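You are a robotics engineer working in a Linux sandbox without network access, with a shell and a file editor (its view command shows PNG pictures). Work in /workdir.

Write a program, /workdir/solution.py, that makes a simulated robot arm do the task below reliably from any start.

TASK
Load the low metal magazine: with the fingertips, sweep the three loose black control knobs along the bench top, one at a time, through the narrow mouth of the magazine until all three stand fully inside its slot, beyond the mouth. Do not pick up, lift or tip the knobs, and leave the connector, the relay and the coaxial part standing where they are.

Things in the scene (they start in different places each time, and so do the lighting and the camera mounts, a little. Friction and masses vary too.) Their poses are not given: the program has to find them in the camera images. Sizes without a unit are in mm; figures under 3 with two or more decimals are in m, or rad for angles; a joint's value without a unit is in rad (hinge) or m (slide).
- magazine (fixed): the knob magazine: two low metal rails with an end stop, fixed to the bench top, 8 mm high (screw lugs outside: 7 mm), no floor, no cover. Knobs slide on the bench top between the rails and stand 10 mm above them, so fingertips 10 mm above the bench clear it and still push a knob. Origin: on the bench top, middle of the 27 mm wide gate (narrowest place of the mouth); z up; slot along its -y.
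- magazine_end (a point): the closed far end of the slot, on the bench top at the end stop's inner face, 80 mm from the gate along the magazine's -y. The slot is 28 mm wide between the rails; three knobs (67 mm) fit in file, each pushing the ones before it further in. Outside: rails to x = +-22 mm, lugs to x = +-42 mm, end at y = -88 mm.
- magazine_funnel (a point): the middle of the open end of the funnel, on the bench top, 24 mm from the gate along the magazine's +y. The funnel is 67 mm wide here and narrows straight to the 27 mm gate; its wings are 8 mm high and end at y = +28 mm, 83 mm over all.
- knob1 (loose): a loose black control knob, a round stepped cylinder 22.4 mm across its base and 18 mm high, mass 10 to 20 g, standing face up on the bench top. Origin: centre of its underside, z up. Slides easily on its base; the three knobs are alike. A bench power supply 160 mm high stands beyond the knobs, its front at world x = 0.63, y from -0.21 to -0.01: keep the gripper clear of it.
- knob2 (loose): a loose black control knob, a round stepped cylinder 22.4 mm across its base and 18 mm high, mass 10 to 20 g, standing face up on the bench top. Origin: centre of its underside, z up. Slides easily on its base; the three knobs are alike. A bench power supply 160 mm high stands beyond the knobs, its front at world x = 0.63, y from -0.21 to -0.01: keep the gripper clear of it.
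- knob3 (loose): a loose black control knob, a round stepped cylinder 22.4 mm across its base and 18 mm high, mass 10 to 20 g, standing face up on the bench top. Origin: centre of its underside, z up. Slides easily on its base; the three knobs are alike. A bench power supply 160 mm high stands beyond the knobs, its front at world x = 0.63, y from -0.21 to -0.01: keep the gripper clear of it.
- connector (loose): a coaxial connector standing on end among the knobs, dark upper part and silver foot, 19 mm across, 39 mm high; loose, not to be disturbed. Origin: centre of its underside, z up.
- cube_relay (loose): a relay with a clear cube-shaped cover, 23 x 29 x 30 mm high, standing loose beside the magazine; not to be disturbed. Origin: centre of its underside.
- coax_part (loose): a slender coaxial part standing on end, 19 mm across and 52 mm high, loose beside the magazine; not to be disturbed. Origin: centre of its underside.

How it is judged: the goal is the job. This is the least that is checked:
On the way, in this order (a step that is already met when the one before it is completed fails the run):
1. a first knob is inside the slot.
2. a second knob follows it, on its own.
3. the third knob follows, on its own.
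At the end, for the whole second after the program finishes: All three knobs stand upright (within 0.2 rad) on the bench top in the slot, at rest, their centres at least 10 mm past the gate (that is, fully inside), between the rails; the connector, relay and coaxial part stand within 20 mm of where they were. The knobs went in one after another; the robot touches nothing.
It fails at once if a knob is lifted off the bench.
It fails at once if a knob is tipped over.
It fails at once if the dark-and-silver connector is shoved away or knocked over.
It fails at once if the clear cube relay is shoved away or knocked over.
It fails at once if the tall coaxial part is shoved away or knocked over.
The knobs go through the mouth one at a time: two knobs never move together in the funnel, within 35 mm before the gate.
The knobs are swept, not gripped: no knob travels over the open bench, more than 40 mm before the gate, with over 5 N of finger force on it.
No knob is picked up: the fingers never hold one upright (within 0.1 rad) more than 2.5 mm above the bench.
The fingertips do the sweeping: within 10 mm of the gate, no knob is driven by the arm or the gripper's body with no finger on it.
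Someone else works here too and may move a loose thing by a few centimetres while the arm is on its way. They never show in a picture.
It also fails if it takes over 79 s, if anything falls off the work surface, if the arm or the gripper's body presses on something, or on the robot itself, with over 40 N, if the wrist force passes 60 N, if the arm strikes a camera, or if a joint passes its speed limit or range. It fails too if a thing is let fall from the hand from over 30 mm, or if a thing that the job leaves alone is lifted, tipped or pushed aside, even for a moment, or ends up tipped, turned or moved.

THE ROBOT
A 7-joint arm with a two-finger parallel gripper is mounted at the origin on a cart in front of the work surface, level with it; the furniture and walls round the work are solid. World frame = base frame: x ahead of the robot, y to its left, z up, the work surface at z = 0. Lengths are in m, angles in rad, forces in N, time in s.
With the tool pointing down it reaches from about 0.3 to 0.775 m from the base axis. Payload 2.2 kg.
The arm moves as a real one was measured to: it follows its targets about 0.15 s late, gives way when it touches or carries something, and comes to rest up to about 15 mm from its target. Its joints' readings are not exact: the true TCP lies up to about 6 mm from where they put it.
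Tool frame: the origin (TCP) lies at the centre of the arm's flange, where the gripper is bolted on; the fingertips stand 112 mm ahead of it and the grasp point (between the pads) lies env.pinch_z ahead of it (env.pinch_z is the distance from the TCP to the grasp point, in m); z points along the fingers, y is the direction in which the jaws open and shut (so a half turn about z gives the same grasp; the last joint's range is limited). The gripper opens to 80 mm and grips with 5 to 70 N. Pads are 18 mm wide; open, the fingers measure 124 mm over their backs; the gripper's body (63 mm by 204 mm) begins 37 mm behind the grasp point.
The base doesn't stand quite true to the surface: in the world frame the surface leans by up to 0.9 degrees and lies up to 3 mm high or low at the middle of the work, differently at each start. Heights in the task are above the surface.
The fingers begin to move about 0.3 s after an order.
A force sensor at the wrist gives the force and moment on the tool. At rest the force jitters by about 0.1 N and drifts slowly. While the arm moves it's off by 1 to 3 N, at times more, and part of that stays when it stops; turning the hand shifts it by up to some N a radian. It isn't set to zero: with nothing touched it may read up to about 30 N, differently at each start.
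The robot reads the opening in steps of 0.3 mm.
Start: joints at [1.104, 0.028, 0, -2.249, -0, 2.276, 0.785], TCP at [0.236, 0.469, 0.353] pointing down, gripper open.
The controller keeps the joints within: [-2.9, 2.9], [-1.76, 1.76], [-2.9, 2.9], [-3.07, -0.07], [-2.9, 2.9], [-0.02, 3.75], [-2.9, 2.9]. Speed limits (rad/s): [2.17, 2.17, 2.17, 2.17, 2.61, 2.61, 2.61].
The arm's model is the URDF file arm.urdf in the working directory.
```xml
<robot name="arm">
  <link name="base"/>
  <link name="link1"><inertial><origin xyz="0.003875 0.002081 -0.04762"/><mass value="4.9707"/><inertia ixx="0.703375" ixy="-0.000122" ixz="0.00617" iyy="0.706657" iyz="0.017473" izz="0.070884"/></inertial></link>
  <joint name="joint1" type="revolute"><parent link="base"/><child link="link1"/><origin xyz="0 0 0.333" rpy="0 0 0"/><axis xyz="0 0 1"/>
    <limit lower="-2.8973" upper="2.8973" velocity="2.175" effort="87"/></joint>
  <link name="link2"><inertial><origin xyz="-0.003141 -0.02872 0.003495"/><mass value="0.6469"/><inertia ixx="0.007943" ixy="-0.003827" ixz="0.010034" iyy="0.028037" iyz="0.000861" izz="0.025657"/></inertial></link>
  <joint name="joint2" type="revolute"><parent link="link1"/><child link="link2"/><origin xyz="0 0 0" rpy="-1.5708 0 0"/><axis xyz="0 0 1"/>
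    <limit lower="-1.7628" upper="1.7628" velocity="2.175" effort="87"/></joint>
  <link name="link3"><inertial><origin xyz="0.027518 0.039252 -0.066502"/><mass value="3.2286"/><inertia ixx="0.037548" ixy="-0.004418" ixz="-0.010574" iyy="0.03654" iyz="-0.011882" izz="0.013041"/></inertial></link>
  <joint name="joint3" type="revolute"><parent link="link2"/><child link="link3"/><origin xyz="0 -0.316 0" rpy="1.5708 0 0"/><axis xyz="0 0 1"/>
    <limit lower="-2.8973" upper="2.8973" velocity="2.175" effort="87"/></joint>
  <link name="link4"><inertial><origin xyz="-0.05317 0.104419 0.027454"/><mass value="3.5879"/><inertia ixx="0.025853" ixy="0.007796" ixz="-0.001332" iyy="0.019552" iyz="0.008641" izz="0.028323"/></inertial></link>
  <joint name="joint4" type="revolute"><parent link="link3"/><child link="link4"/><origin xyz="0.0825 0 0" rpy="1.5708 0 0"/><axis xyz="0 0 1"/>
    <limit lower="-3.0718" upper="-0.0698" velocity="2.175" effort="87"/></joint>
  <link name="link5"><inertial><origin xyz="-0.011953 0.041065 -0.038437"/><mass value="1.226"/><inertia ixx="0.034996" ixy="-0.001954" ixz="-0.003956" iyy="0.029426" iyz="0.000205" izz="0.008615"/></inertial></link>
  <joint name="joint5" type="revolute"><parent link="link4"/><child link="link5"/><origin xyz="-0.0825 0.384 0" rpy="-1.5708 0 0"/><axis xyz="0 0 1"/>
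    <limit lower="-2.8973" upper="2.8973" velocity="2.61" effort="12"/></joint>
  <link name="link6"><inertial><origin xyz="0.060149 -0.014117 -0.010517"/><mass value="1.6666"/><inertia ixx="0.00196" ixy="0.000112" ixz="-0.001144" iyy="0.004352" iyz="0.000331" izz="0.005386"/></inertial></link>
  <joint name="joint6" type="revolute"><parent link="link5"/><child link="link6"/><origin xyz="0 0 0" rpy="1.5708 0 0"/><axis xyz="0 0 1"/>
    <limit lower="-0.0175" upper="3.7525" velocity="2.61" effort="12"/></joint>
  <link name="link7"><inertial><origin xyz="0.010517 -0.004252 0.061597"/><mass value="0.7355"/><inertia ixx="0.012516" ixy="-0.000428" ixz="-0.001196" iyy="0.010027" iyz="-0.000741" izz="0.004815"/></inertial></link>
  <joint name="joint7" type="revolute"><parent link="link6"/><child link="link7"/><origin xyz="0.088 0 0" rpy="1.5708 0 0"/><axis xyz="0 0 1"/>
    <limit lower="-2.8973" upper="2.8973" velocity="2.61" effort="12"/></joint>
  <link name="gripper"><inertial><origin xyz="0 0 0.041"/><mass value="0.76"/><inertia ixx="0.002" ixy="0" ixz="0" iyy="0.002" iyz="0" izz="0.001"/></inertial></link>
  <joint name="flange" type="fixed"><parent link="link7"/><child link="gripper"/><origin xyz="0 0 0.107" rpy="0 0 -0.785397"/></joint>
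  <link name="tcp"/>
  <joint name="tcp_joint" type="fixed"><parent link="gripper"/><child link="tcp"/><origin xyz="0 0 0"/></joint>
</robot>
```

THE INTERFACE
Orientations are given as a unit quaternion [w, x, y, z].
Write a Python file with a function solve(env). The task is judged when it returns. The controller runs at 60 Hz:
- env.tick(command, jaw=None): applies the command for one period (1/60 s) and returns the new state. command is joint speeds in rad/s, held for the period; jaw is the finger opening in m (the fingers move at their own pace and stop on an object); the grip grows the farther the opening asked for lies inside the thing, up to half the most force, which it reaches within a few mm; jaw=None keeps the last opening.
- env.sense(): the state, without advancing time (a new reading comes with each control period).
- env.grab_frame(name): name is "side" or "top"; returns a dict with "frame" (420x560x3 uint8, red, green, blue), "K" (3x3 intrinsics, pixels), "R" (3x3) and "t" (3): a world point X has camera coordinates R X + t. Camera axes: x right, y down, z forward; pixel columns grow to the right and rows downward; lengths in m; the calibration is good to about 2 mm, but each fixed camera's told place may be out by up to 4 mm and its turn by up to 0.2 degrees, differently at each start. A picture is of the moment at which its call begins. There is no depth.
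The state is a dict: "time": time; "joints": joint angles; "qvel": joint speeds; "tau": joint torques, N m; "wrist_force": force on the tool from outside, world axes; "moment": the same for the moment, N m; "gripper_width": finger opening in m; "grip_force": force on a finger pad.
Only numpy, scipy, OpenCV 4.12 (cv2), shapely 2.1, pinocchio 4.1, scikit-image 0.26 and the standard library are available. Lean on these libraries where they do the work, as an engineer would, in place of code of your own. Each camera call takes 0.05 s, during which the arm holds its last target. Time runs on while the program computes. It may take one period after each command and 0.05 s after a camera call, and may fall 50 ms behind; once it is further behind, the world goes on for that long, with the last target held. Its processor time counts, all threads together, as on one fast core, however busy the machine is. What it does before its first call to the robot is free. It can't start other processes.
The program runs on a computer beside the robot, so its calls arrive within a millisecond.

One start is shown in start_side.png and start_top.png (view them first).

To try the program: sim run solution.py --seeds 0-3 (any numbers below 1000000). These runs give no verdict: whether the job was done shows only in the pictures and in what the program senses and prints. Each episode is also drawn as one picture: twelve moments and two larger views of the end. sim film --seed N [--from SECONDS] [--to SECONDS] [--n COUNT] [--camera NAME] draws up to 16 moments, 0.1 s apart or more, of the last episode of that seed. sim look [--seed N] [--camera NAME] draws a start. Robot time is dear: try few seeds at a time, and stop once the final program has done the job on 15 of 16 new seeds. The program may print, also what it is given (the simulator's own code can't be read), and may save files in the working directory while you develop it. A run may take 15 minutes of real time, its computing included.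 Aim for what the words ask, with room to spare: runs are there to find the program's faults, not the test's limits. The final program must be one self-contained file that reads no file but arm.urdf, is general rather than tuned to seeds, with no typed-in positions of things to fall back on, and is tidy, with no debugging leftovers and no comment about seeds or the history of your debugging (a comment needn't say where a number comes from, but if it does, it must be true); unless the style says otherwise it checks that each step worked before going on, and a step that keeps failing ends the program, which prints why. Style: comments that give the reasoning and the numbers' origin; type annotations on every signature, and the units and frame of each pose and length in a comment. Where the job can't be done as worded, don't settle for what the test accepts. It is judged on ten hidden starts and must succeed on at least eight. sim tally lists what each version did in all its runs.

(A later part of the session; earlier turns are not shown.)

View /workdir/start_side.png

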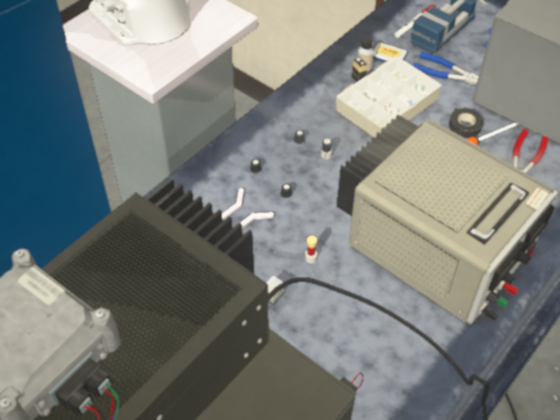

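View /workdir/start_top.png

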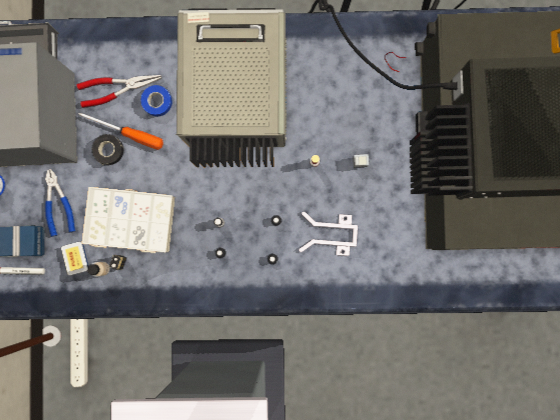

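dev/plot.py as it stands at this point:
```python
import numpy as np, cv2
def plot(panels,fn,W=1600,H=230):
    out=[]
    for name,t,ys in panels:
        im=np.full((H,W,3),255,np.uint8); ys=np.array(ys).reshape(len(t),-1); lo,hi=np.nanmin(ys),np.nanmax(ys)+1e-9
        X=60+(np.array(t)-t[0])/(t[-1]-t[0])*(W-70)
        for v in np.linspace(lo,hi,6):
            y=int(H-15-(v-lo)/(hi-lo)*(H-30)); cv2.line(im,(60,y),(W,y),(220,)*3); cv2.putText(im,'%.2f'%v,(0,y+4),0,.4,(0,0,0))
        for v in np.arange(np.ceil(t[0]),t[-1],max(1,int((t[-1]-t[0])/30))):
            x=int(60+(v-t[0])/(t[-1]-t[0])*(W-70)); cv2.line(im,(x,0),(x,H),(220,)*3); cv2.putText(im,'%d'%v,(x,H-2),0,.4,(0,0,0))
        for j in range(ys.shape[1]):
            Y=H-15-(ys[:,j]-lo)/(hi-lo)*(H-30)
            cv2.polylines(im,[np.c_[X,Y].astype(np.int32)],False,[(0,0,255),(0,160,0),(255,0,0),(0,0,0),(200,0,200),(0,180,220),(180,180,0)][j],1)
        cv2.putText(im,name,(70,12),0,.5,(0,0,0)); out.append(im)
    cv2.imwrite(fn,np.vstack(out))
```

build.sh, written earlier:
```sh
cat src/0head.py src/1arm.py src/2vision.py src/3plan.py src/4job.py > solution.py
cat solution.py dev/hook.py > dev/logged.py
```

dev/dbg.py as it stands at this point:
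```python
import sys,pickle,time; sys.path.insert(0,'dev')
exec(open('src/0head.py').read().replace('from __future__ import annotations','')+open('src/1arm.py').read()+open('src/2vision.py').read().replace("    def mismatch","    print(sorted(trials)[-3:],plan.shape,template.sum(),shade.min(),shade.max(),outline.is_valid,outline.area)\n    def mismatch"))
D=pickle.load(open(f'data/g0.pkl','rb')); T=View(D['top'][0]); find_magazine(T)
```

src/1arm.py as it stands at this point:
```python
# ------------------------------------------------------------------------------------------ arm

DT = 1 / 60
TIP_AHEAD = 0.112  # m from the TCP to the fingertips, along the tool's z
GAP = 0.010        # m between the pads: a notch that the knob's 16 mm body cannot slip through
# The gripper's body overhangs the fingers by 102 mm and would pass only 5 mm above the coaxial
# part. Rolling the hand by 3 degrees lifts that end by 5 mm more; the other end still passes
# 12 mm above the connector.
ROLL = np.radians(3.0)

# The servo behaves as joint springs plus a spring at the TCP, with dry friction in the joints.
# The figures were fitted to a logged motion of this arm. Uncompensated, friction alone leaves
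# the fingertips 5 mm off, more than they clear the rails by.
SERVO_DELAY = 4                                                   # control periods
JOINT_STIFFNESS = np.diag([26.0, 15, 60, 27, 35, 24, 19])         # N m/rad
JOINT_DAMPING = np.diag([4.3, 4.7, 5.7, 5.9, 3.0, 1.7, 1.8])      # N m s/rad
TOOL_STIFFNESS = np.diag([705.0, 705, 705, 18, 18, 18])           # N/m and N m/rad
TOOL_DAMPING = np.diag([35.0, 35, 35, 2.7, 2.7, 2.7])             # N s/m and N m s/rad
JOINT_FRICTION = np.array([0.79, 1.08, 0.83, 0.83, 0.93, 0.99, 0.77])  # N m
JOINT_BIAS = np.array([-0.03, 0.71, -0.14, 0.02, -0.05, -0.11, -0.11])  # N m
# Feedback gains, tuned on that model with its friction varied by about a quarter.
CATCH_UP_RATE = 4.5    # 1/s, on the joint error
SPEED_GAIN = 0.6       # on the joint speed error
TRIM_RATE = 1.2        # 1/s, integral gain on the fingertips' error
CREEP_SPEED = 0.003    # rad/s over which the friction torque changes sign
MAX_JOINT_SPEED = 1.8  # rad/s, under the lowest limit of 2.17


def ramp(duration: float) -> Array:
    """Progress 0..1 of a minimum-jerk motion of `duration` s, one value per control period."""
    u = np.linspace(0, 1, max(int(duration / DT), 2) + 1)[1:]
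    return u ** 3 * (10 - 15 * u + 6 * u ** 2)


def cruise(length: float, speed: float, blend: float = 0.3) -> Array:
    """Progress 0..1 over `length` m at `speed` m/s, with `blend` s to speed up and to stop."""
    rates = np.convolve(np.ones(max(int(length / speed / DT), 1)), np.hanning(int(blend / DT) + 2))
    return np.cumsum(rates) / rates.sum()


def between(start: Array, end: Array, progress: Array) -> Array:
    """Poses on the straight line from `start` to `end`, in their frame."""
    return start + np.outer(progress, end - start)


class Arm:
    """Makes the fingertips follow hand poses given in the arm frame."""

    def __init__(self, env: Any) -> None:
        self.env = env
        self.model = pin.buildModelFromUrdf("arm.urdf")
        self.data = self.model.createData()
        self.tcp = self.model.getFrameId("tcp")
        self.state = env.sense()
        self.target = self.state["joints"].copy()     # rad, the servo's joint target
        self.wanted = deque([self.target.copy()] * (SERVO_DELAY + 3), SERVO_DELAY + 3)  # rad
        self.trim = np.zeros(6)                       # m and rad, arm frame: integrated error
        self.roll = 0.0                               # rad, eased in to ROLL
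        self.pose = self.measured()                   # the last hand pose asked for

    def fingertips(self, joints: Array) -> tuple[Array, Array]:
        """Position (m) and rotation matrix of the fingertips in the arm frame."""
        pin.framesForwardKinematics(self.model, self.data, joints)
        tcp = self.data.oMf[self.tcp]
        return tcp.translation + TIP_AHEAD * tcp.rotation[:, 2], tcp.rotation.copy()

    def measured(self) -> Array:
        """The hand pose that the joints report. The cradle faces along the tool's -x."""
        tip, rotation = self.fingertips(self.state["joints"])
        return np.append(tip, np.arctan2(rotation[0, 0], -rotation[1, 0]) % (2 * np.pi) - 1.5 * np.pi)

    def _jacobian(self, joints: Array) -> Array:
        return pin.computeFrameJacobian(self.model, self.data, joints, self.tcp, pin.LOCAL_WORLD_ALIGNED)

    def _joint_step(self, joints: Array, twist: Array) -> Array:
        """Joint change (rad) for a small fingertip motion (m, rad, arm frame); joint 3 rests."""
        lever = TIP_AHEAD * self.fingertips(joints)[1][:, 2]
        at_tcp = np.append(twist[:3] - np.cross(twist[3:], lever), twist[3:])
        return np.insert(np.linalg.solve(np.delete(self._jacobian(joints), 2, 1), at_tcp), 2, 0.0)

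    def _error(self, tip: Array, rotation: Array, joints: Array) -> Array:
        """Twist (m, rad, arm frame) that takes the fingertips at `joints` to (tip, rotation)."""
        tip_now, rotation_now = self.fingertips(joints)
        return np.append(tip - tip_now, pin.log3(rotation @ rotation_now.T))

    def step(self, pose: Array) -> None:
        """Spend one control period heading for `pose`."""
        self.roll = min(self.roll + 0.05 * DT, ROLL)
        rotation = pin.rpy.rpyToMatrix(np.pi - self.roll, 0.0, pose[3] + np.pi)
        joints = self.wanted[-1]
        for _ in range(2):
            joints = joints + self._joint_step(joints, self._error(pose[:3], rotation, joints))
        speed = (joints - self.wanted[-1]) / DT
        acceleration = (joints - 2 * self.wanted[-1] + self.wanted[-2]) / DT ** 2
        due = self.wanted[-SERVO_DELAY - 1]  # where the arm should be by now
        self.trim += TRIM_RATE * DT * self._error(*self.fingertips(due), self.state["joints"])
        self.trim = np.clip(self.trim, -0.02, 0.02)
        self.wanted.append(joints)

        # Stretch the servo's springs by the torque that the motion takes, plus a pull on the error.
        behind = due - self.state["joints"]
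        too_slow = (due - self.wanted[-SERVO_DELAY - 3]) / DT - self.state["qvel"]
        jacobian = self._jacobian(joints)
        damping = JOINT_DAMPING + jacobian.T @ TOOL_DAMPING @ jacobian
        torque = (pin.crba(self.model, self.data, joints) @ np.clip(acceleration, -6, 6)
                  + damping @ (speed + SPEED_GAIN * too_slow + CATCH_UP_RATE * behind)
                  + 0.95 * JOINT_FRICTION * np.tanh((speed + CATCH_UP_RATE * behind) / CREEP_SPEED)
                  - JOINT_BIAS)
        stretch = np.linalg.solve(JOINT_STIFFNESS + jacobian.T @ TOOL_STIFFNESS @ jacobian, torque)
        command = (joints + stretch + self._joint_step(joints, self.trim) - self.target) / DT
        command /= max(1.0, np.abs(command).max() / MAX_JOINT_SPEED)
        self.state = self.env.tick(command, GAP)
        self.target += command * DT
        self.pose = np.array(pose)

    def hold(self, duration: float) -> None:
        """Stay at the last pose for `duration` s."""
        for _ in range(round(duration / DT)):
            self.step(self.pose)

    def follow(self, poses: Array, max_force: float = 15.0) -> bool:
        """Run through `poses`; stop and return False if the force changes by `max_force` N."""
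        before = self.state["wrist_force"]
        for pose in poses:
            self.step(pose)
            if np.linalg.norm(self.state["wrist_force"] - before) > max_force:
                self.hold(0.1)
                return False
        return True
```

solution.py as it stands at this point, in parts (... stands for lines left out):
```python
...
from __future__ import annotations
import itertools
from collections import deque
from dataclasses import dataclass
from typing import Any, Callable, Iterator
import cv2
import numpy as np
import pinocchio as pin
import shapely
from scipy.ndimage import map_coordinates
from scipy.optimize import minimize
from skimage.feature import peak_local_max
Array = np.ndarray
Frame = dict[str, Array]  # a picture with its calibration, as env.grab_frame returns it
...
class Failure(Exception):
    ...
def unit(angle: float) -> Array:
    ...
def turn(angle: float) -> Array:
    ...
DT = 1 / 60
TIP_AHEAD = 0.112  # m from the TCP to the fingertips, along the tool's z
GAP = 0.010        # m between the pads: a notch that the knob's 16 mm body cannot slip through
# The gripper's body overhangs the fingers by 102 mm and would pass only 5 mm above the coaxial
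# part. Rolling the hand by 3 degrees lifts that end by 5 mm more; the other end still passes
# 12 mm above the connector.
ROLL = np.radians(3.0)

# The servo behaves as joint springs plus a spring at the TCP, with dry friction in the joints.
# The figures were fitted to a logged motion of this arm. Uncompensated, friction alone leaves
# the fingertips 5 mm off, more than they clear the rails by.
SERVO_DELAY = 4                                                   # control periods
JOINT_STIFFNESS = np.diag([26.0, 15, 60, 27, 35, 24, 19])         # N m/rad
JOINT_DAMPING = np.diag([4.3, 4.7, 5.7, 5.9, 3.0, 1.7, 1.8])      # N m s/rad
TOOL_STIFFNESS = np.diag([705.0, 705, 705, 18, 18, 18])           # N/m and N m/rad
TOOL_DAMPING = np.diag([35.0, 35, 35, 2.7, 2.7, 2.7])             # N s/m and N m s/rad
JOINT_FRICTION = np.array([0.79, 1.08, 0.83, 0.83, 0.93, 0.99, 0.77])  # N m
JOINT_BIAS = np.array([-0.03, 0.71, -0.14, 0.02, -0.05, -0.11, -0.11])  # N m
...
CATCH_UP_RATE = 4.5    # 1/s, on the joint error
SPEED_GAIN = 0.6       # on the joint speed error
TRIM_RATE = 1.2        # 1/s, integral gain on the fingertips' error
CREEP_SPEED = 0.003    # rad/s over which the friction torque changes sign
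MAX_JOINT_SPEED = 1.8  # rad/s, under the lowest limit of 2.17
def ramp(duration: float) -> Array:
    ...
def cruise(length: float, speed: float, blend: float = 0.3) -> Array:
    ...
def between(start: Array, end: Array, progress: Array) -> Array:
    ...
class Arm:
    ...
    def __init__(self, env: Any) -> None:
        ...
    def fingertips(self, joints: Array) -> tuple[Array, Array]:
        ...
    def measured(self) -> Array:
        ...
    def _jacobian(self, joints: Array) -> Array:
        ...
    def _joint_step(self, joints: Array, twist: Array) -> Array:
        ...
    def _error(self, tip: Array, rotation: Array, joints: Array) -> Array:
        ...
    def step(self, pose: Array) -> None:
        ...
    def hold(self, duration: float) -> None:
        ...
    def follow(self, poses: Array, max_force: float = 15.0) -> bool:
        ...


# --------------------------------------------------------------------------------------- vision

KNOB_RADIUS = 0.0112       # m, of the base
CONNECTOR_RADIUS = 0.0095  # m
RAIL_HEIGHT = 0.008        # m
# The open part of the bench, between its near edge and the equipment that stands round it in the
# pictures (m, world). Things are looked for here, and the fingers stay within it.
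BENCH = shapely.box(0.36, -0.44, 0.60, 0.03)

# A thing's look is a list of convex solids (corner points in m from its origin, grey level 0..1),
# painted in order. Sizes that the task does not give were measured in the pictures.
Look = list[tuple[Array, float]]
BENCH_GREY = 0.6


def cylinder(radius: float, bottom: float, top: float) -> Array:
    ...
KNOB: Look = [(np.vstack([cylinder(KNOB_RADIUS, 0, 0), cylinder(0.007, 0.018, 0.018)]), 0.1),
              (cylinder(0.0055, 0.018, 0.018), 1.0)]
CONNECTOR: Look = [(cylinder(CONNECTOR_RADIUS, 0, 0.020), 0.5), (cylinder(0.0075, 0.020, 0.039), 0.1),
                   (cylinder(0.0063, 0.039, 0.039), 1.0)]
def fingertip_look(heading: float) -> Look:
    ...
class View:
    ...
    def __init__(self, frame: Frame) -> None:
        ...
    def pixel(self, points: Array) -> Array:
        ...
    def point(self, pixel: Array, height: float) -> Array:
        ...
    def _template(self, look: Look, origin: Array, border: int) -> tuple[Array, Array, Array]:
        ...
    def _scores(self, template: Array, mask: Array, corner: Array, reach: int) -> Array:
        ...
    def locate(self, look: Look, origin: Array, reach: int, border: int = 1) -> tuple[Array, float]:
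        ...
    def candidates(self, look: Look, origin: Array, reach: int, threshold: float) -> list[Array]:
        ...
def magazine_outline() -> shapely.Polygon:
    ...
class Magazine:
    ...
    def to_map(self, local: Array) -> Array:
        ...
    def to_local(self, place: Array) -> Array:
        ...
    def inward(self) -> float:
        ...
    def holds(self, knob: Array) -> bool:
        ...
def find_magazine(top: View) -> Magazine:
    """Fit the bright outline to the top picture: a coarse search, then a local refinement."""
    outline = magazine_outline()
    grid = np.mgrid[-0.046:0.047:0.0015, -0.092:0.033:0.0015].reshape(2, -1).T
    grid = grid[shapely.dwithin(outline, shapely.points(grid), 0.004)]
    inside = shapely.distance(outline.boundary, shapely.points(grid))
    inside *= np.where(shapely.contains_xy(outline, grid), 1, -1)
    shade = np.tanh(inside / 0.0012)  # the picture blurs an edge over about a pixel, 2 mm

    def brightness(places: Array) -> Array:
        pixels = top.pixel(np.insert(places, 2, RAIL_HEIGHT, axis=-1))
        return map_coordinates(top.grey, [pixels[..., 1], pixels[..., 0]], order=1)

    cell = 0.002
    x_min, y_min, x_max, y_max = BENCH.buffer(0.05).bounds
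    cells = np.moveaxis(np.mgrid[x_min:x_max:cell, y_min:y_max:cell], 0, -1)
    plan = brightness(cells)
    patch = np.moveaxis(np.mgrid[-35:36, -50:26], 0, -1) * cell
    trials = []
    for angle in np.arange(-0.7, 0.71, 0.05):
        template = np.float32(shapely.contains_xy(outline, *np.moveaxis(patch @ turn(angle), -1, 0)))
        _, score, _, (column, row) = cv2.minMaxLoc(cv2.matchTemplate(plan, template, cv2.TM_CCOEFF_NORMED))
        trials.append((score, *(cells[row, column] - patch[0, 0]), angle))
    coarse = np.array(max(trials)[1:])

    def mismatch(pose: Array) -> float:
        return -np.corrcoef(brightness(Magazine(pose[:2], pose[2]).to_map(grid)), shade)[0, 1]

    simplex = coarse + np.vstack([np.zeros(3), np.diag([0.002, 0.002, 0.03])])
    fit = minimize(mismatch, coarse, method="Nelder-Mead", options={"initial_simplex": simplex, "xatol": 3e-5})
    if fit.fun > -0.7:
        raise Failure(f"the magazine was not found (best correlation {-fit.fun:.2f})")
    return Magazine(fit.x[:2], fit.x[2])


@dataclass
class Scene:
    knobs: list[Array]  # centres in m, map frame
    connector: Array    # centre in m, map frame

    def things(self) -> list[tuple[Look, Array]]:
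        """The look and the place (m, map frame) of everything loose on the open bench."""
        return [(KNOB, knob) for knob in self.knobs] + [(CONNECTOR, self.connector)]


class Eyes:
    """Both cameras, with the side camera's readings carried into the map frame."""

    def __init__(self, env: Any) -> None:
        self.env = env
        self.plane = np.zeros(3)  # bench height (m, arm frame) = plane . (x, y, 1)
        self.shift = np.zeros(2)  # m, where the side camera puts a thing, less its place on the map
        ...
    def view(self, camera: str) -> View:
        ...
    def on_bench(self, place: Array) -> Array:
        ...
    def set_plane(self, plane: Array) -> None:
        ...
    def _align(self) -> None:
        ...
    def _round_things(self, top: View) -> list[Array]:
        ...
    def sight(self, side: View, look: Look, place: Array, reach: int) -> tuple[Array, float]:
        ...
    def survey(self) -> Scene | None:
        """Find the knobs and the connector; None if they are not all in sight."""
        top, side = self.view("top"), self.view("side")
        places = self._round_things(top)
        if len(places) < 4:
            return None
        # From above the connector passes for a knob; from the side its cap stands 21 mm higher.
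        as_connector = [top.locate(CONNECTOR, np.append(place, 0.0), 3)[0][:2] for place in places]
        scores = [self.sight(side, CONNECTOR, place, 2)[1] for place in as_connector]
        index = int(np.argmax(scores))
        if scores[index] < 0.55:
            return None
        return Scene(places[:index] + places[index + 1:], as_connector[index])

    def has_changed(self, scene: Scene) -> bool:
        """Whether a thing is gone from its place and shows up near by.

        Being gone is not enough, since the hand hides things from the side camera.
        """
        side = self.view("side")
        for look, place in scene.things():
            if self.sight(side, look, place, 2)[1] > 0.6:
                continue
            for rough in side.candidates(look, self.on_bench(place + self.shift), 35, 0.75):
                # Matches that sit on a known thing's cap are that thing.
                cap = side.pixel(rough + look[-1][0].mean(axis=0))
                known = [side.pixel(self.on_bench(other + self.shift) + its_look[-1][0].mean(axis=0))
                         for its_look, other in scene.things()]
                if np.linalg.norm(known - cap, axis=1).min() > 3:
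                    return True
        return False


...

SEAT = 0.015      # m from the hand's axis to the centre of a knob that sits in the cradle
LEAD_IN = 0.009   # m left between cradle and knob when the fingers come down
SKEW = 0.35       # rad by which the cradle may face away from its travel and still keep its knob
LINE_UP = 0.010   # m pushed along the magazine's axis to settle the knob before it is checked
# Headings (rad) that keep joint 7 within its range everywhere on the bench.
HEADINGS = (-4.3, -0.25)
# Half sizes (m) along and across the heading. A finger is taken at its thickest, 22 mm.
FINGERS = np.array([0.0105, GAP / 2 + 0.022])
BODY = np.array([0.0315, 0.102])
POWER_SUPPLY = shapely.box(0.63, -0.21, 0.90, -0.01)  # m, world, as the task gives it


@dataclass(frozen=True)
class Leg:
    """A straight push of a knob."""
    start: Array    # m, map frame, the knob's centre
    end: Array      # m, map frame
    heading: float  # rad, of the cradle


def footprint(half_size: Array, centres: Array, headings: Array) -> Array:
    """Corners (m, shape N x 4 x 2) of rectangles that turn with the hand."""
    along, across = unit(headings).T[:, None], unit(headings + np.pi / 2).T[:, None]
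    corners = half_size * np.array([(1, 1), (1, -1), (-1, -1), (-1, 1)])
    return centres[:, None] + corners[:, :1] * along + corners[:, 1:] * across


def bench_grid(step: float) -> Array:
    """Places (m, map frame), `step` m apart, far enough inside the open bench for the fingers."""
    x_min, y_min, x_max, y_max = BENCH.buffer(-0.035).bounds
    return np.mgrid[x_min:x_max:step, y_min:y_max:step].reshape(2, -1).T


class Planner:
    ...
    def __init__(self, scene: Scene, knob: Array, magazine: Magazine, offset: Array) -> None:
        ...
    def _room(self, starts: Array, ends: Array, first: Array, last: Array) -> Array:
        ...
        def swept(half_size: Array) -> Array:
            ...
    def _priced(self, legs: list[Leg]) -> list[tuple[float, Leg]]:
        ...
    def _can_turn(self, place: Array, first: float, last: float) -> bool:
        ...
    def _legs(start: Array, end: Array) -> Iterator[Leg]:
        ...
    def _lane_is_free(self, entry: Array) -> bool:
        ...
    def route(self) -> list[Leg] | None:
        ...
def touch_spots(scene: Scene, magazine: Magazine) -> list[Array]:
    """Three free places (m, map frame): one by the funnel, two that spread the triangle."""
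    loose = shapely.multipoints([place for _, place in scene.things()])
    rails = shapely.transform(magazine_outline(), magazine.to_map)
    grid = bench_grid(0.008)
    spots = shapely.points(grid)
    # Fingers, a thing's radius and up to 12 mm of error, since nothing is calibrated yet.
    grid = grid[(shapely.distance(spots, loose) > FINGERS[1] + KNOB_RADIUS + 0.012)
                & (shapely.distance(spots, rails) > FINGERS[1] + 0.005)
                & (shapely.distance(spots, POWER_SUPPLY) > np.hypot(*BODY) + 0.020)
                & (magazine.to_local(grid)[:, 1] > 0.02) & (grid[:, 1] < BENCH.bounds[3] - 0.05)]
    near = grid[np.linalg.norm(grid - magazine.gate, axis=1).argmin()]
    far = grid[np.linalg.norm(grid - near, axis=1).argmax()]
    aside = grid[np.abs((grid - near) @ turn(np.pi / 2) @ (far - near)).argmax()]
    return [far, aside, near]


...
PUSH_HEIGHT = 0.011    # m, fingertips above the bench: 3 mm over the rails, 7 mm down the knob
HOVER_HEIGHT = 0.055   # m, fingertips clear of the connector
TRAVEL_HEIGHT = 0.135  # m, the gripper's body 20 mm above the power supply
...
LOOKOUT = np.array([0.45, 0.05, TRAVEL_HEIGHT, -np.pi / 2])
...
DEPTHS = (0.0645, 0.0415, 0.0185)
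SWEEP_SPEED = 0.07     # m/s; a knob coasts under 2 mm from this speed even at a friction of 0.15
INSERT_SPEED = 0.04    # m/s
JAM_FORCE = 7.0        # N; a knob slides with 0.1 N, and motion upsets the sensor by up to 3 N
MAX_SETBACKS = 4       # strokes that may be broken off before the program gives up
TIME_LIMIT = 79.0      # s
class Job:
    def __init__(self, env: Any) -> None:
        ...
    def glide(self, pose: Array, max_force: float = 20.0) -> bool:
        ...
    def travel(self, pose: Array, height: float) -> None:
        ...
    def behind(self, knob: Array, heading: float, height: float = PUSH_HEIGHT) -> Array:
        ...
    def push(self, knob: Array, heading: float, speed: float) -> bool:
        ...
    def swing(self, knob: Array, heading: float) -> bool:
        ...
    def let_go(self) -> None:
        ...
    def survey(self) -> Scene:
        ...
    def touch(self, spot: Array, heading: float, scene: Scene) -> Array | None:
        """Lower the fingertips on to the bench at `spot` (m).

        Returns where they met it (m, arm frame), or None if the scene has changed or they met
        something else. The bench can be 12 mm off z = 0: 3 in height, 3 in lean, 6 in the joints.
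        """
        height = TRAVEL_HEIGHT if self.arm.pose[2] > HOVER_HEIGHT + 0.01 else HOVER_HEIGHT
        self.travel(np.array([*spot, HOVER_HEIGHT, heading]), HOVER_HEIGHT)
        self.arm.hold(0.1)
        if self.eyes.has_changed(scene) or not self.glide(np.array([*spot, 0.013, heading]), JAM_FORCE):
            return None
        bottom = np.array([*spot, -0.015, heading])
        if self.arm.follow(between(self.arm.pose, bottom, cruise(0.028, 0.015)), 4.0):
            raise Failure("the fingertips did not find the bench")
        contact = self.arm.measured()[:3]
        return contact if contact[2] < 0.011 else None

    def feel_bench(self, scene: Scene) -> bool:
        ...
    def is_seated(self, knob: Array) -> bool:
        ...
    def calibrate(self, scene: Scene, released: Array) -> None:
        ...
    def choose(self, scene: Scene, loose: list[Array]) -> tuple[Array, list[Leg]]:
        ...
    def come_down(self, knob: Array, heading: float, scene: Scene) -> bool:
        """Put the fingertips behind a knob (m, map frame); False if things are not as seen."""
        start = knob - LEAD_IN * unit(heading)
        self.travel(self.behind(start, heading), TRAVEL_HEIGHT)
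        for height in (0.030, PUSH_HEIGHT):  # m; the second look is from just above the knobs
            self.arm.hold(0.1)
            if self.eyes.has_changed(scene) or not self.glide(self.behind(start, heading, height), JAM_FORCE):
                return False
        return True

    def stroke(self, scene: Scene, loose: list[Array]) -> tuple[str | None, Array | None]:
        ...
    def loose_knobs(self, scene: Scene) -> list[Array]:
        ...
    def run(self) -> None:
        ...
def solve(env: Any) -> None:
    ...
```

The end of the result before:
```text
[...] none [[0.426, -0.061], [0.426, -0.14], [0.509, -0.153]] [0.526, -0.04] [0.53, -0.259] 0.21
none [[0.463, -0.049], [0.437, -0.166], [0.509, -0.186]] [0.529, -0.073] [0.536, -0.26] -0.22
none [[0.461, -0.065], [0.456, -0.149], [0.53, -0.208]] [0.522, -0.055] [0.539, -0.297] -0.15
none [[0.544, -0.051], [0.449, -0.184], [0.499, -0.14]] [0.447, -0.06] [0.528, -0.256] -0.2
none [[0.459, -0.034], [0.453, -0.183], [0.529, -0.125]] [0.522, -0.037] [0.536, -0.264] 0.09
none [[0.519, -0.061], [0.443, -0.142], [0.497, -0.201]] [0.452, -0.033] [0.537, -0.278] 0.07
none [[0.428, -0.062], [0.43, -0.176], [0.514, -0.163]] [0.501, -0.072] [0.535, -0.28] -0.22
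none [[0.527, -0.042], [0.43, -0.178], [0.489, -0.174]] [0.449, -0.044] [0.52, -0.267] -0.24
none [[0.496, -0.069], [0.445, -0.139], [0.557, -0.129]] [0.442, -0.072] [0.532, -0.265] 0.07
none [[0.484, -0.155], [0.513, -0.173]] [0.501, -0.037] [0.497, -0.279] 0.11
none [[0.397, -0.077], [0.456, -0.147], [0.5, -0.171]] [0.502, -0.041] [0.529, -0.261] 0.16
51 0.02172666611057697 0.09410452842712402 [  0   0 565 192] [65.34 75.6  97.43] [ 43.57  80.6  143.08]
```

```bash
cd /workdir; sim run dev/logged.py --seeds 3; sim run dev/logged.py --seeds 7
```

```text
seed 3: ran (24.36 s, 0.06 s of it while the program computed)
  peaks (forces smoothed over 0.04 s; joint_speed as a share of its limit): {'wrist_N': 8.17, 'joint_speed': 0.61}; upsets: ['knob1 was moved 25 mm at 1.6 s']
  printed:
    2.3 survey [[440.5, -54.4], [419.6, -150.7], [518.9, -187.7]] [504.9 -51.6]
    5.1 touch [395.2 -20.8   6. ]
    6.8 CHANGED
    6.8 touch None
    6.8 plane False [0. 0. 0.] off [0. 0.] mag [ 470.9 -308.9] 0.05
    9.2 survey [[440.5, -54.4], [419.6, -150.7], [518.9, -187.8]] [504.9 -51.6]
    12.0 touch [395.3 -20.9   6. ]
    13.7 CHANGED
    13.7 touch None
    13.7 plane False [0. 0. 0.] off [0. 0.] mag [ 470.9 -308.9] 0.05
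    16.1 survey [[440.5, -54.4], [419.6, -150.7], [518.9, -187.8]] [504.9 -51.6]
    18.9 touch [395.3 -20.9   6. ]
    20.7 CHANGED
    20.7 touch None
    20.7 plane False [0. 0. 0.] off [0. 0.] mag [ 470.9 -308.9] 0.05
    23.1 survey [[440.5, -54.4], [419.6, -150.7], [518.9, -187.7]] [504.9 -51.6]
    Stopped: the bench's height and the fingertips could not be measured.
    log r0
seed 3 drawn, picture: /workdir/pics/film_14_3.png
1 run
seed 7: ran (17.0 s, 0.05 s of it while the program computed)
  peaks (forces smoothed over 0.04 s; joint_speed as a share of its limit): {'wrist_N': 15.66, 'joint_speed': 0.61}
  printed:
    2.2 survey [[437.6, -57.3], [438.9, -146.2], [522.7, -166.3]] [528.2 -40.1]
    4.4 touch None
    4.4 plane False [0. 0. 0.] off [0. 0.] mag [ 510.7 -265.8] -0.16
    6.7 survey [[437.6, -57.4], [438.9, -146.2], [522.7, -166.2]] [528.2 -40.1]
    8.8 touch None
    8.8 plane False [0. 0. 0.] off [0. 0.] mag [ 510.7 -265.8] -0.16
    11.2 survey [[437.6, -57.4], [438.9, -146.2], [522.7, -166.3]] [528.1 -40.1]
    13.3 touch None
    13.3 plane False [0. 0. 0.] off [0. 0.] mag [ 510.7 -265.8] -0.16
    15.7 survey [[437.6, -57.4], [438.9, -146.2], [522.7, -166.3]] [528.1 -40.1]
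    Stopped: the bench's height and the fingertips could not be measured.
    log r1
seed 7 drawn, picture: /workdir/pics/film_15_7.png
1 run
```

```bash
cd /workdir; cat > dev/show.py <<'E'
import pickle,sys; sys.path.insert(0,'dev')
from plot import *
L=pickle.load(open(f'data/r{sys.argv[1]}.pkl','rb')); S=np.array(L['st']); t=S[:,0]
if len(sys.argv)>2: S=S[(t>float(sys.argv[2]))&(t<float(sys.argv[3]))]; t=S[:,0]
err=(S[4:,5:9]-S[:-4,1:5])*1e3
z=S[:,7]-(np.c_[S[:,5:7],np.ones(len(S))]@L['plane'])
plot([('pose',t,S[:,1:4]),('height',t,z.clip(-.002,.02)*1e3),('err',t[4:],err[:,:3].clip(-3,3)),('F',t,S[:,9:12]-S[0,9:12]),('qv',t,S[:,12:19])],'pics/p.png')
E
python3 dev/show.py 1 0 8; python3 - <<'E'
import pickle,numpy as np,cv2
np.set_printoptions(precision=4,suppress=True,linewidth=170)
L=pickle.load(open('data/r1.pkl','rb')); S=np.array(L['st']); print(S[(S[:,0]>4.1)&(S[:,0]<4.45)][::2,:12])
L=pickle.load(open('data/r0.pkl','rb')); print([(round(t,1),n) for t,n,f in L['fr']][:9])
cv2.imwrite('pics/f.png',np.hstack([cv2.resize(f['frame'][20:260,180:460],None,fx=2.4,fy=2.4,interpolation=cv2.INTER_CUBIC) for t,n,f in L['fr'][4:7]])[...,::-1])
E
sim film --seed 7 --from 3.6 --to 4.4 --n 4 --camera side
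```

View /workdir/pics/p.png

View /workdir/pics/f.png

```text
[[  4.1167   0.395   -0.021    0.0183  -0.9516   0.3952  -0.0201   0.0243  -0.9545   3.1339 -15.4474   0.7955]
 [  4.15     0.395   -0.021    0.016   -0.9516   0.3954  -0.0202   0.0204  -0.9539   3.1531 -15.2301   0.9934]
 [  4.1833   0.395   -0.021    0.0144  -0.9516   0.3956  -0.0202   0.0171  -0.953    3.8786 -14.9641   1.0339]
 [  4.2167   0.395   -0.021    0.0134  -0.9516   0.3957  -0.0203   0.0145  -0.952    3.962  -15.1675   0.3728]
 [  4.25     0.395   -0.021    0.0131  -0.9516   0.3957  -0.0203   0.0127  -0.9512   3.9996 -14.5433   0.2149]
 [  4.2833   0.395   -0.021    0.013   -0.9516   0.3958  -0.0203   0.0122  -0.9512  -6.5564 -13.6267  25.5486]
 [  4.3167   0.395   -0.021    0.013   -0.9516   0.3959  -0.0202   0.0128  -0.9517   3.454  -14.2471   2.1009]
 [  4.35     0.395   -0.021    0.013   -0.9516   0.3962  -0.0203   0.0133  -0.9518   4.1647 -14.1505   1.7542]
 [  4.3833   0.395   -0.021    0.013   -0.9516   0.3962  -0.0204   0.0137  -0.9502   4.4689 -14.1152   1.8788]
 [  4.4167   0.395   -0.021    0.0132  -0.9516   0.3959  -0.0205   0.0139  -0.9493   4.3431 -14.2211   1.8626]]
[(0.0, 'top'), (0.1, 'side'), (2.2, 'top'), (2.2, 'side'), (3.6, 'side'), (5.1, 'side'), (6.8, 'side'), (9.1, 'top'), (9.1, 'side')]
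picture: /workdir/pics/part_0_7.png
```

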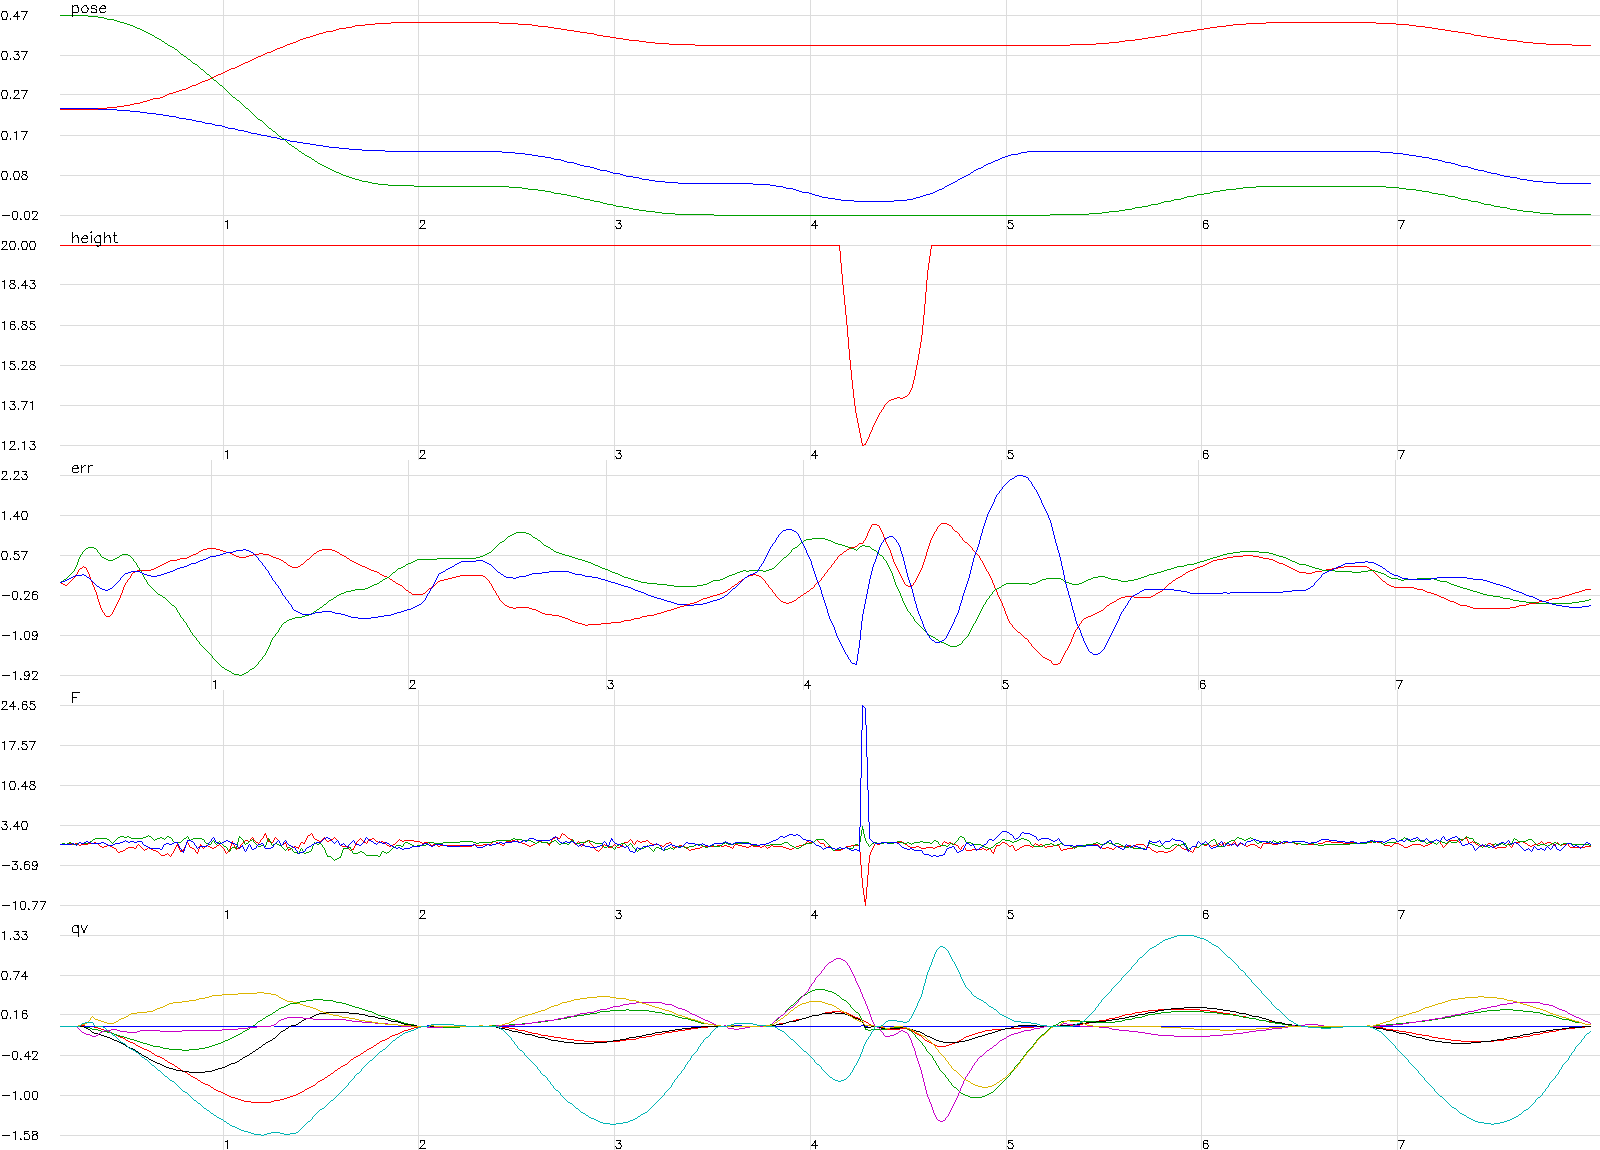

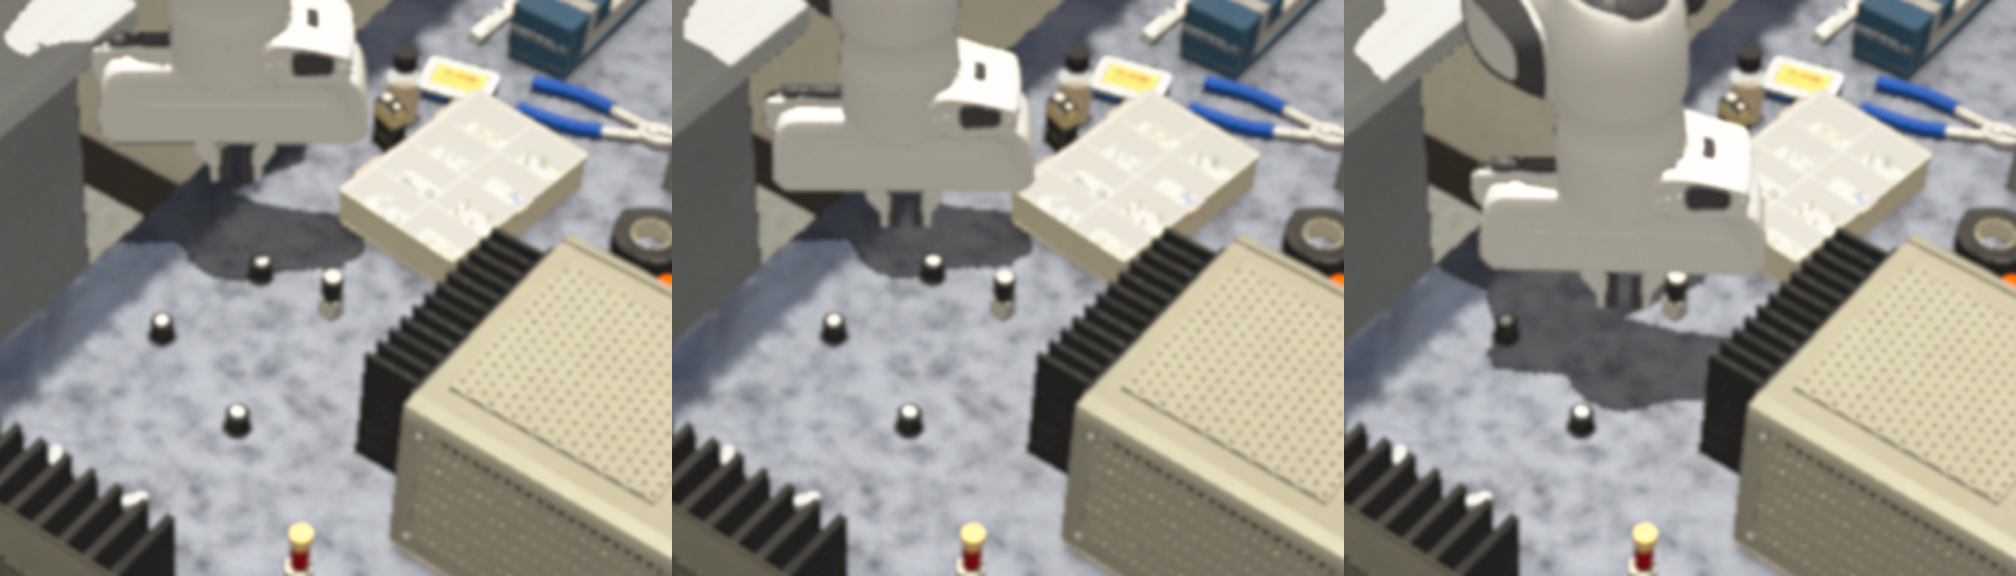

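```bash
cd /workdir; python3 - <<'E'
s=open('src/1arm.py').read()
a=s.index("    def _joint_step"); b=s.index("    def _error")
s=s[:a]+'''    def _joint_step(self, joints: Array, twist: Array) -> Array:
        """Joint change (rad) for a small fingertip motion (m, rad, arm frame).

        The spare freedom keeps joints 3 and 5 small. Neither can simply be held at zero: that
        is singular where joint 2 is near 0 or joint 6 near pi, and both occur over this bench.
        """
        lever = TIP_AHEAD * self.fingertips(joints)[1][:, 2]
        at_tcp = np.append(twist[:3] - np.cross(twist[3:], lever), twist[3:])
        left, gains, right = np.linalg.svd(self._jacobian(joints))
        change, spare = right[:6].T @ (left.T @ at_tcp / gains), right[6]
        twists = [2, 4]
        return change - spare * (spare[twists] @ (joints + change)[twists]) / (spare[twists] @ spare[twists])

'''+s[b:]
open('src/1arm.py','w').write(s)
E
cat src/0head.py src/1arm.py > dev/exp2.py; cat >> dev/exp2.py <<'E'
def solve(env):
    import pickle
    np.set_printoptions(precision=2,suppress=True,linewidth=170)
    a=Arm(env); h=-np.pi/2; fr=[]
    go=lambda p,T,f=15:a.follow(between(a.pose,np.array(p),ramp(T)),f)
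    go([.45,.05,.135,h],2)
    for x,y,hd in [(.48,-.0,h),(.44,-.0,h),(.395,-.021,h),(.395,-.021,-.95),(.395,-.1,h),(.44,-.1,h),(.48,-.1,h),(.48,-.21,h),(.44,-.21,h),(.395,-.21,h),(.42,-.3,h)]:
        go([x,y,.06,hd],1.1); go([x,y,.02,hd],.6); a.hold(.1)
        a.follow(between(a.pose,np.array([x,y,-.015,hd]),cruise(.035,.015)),4)
        print(a.measured()[:3]*1e3,a.state['joints']); fr.append((a.measured(),env.grab_frame('side')))
        go([x,y,.06,hd],.6,50)
    pickle.dump(fr,open('data/exp2.pkl','wb'))
E
sim run dev/exp2.py --seeds 7
```

```text
seed 7: ran (43.57 s)
  peaks (forces smoothed over 0.04 s; joint_speed as a share of its limit): {'wrist_N': 11.65, 'joint_speed': 0.58}
  printed:
    [480.21  -0.1    5.59] [ 0.    0.47 -0.   -2.45 -0.    2.98 -0.79]
    [440.3   -0.07   5.04] [ 0.    0.42 -0.   -2.58 -0.    3.05 -0.79]
    [395.42 -20.61  12.29] [-0.06  0.34  0.01 -2.72  0.    3.12 -0.84]
    [395.24 -20.8   12.17] [-0.17  0.34  0.1  -2.71  0.01  3.1  -1.5 ]
    [395.34 -99.83  11.41] [-0.29  0.36  0.04 -2.68  0.01  3.09 -1.05]
    [440.24 -99.92   3.9 ] [-0.25  0.44  0.03 -2.54  0.01  3.03 -1.02]
    [480.23 -99.82   4.43] [-0.23  0.49  0.02 -2.42  0.01  2.96 -1.01]
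    [ 480.14 -210.08    3.36] [-0.45  0.54  0.03 -2.3   0.02  2.89 -1.22]
    [ 440.4  -209.74    2.85] [-0.49  0.49  0.04 -2.42  0.02  2.96 -1.26]
    [ 395.45 -209.87   10.3 ] [-0.55  0.41  0.06 -2.56  0.02  3.02 -1.31]
    [ 420.15 -300.07    1.81] [-0.68  0.54  0.05 -2.32  0.02  2.9  -1.44]
seed 7 drawn, picture: /workdir/pics/film_16_7.png
1 run
```

```bash
cd /workdir; python3 - <<'E'
s=open('src/2vision.py').read()
a=s.index("    def has_changed")
s=s[:a]+'''    def has_changed(self, scene: Scene, hand: Array) -> bool:
        """Whether a thing is gone from its place, of those that the side camera can see.

        `hand` is the hand pose (arm frame): what lies behind the gripper cannot be judged.
        """
        side = self.view("side")
        middle, heading = hand[None, :2] + self.shift, hand[3:]
        blocks = []
        for half_size, bottom, top in ((FINGERS, 0.0, 0.046), (BODY, 0.046, 0.17), (WRIST, 0.11, 0.40)):
            corners = footprint(half_size, middle, heading)[0]
            solid = np.vstack([np.insert(corners, 2, hand[2] + z, axis=1) for z in (bottom, top)])
            blocks.append(shapely.multipoints(side.pixel(solid)).convex_hull)
        hidden = shapely.union_all(blocks).buffer(4)  # pixels, for the calibration's error
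        for look, place in scene.watched:
            outline = side.pixel(np.vstack([corners for corners, _ in look]) + self.on_bench(place + self.shift))
            if not hidden.intersects(shapely.multipoints(outline)) and self.sight(side, look, place, 1)[1] < 0.5:
                return True
        return False


'''
s=s.replace('''        return Scene(places[:index] + places[index + 1:], as_connector[index])
''','''        knobs = places[:index] + places[index + 1:]
        watched = [(KNOB, knob) for knob in knobs if self.magazine.to_local(knob)[1] > 0.04
                   and self.sight(side, KNOB, knob, 1)[1] > 0.8]
        return Scene(knobs, as_connector[index], watched + [(CONNECTOR, as_connector[index])])
''')
a=s.index("    knobs: list[Array]"); b=s.index("class Eyes")
s=s[:a]+'''    knobs: list[Array]                 # centres in m, map frame
    connector: Array                   # centre in m, map frame
    watched: list[tuple[Look, Array]]  # those of them that the side camera sees plainly


'''+s[b:]
s=s.replace('''# The open part of the bench, between its near edge and the equipment that stands round it in the
# pictures (m, world). Things are looked for here, and the fingers stay within it.
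BENCH = shapely.box(0.36, -0.44, 0.60, 0.03)
''','''# The open part of the bench (m, world), inside the equipment that stands round it in the pictures.
# Things are looked for here, and the fingers stay within it.
BENCH = shapely.box(0.35, -0.44, 0.60, 0.03)
# The dark strip along the bench's near edge is a lip (8 mm high by touch) and ends at this x (m).
LIP = 0.39
''')
open('src/2vision.py','w').write(s)

s=open('src/3plan.py').read()
a=s.index("# Half sizes"); b=s.index("POWER_SUPPLY =")
sizes='''# Half sizes (m) along and across the heading. A finger is taken at its thickest, 22 mm.
FINGERS = np.array([0.0105, GAP / 2 + 0.022])
BODY = np.array([0.0315, 0.102])
WRIST = np.array([0.045, 0.045])  # from the pictures
'''
s=s[:a]+s[b:]
a=s.index("def footprint"); b=s.index("def bench_grid"); fp=s[a:b]; s=s[:a]+s[b:]
s=s.replace('''    x_min, y_min, x_max, y_max = BENCH.buffer(-0.035).bounds
    return np.mgrid[x_min:x_max:step,''','''    _, y_min, x_max, y_max = BENCH.buffer(-0.035).bounds
    return np.mgrid[LIP + 0.035:x_max:step,''').replace("[place for _, place in scene.things()]","scene.knobs + [scene.connector]")
open('src/3plan.py','w').write(s)
s=open('src/1arm.py').read()
s=s.replace("\n# The servo behaves",sizes+"\n# The servo behaves").replace("def ramp(",fp+"def ramp(")
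open('src/1arm.py','w').write(s)
s=open('src/4job.py').read()
s=s.replace("has_changed(scene)","has_changed(scene, self.arm.pose)").replace("        height = TRAVEL_HEIGHT if self.arm.pose[2] > HOVER_HEIGHT + 0.01 else HOVER_HEIGHT\n","")
s=s.replace("0.013, heading","0.014, heading").replace("cruise(0.028","cruise(0.029").replace("contact[2] < 0.011","contact[2] < 0.012")
open('src/4job.py','w').write(s)
E
sh dev/build.sh; cp solution.py dev/exp3.py; cat >> dev/exp3.py <<'E'
def run(self):
    global GAP
    sc=self.survey(); print(self.feel_bench(sc))
    k=min(sc.knobs,key=lambda p:np.linalg.norm(p-[.439,-.146]))
    for gap,hd,tr,L in [(.010,-.3,-.3,.035),(.010,-3.44,-3.44,.03),(.013,-.3,-.3,.035),(.013,-3.44,-3.44,.025),(.013,-2.07,-1.57,.06),(.013,-3.7,-4.4,.05),(.010,-2.07,-1.57,.05)]:
        GAP=gap; sc.watched=[]
        self.come_down(k,hd,sc); self.push(k+.003*unit(hd),hd,.05); e=k+L*unit(tr); ok=self.push(e,hd,.06); self.is_seated(e); m=self.arm.measured()
        self.let_go(); self.travel(self.arm.pose,.135); self.travel(np.array([.45,0.02,.135,(hd-1.57)/2]),.135); self.arm.hold(.1)
        k=min(self.eyes._round_things(self.eyes.view('top')),key=lambda p:np.linalg.norm(p-e))
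        print(gap,hd,tr,ok,'knob-hand in hand frame',(k+self.offset-m[:2])@turn(m[3])*1e3,'err',(k-e)*1e3)
Job.run=run
E
cat dev/hook.py >> dev/exp3.py; sim run dev/exp3.py --seeds 7
```

```text
seed 7: ran (75.5 s, 0.1 s of it while the program computed)
  peaks (forces smoothed over 0.04 s; joint_speed as a share of its limit): {'wrist_N': 13.42, 'joint_speed': 0.62}
  printed:
    2.2 survey [[522.7, -166.3], [438.9, -146.2], [437.6, -57.3]] [528.2 -40.1]
    5.1 touch [473.2 -20.7   5.2]
    8.7 touch [ 425.1 -229.     2.4]
    11.9 touch [ 481.2 -197.     3.4]
    12.6   tips off [ 2.2 -3.4] 0.89
    12.6   tips off [-0.1 -3.2] 0.89
    12.6   tips off [ 0.2 -3.4] 0.90
    12.6 plane True [12.2 10.4 -0.4] off [ 0.2 -3.4] mag [ 510.7 -265.8] -0.16
    True
    17.9 seated False [ 4.6 -0.7] 0.91
    0.01 -0.3 -0.3 True knob-hand in hand frame [20.3  0.1] err [ 4.8 -1.9]
    27.6 seated False [-1.9 16.5] 0.55
    0.01 -3.44 -3.44 True knob-hand in hand frame [18.9 -0.3] err [-3.4  1.4]
    37.3 seated True [ 3.8 -0.5] 0.93
    0.013 -0.3 -0.3 True knob-hand in hand frame [19.1 -0. ] err [ 3.8 -1.5]
    46.2 seated True [-0.4 -0.9] 0.67
    0.013 -3.44 -3.44 False knob-hand in hand frame [19.2  0.1] err [23.9 -7.4]
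    54.3 seated True [ 0.3 -0.9] 0.75
    0.013 -2.07 -1.57 True knob-hand in hand frame [17.6  0.5] err [-0.5 -2. ]
    63.4 seated False [-4.9  9.9] 0.67
    0.013 -3.7 -4.4 True knob-hand in hand frame [19.7  9.9] err [-9.2 -5.8]
    71.6 seated False [-9.3 -0.9] 0.86
    0.01 -2.07 -1.57 True knob-hand in hand frame [20.6 -8.6] err [-10.1  -0.5]
    log r2
seed 7 drawn, picture: /workdir/pics/film_17_7.png
1 run
```

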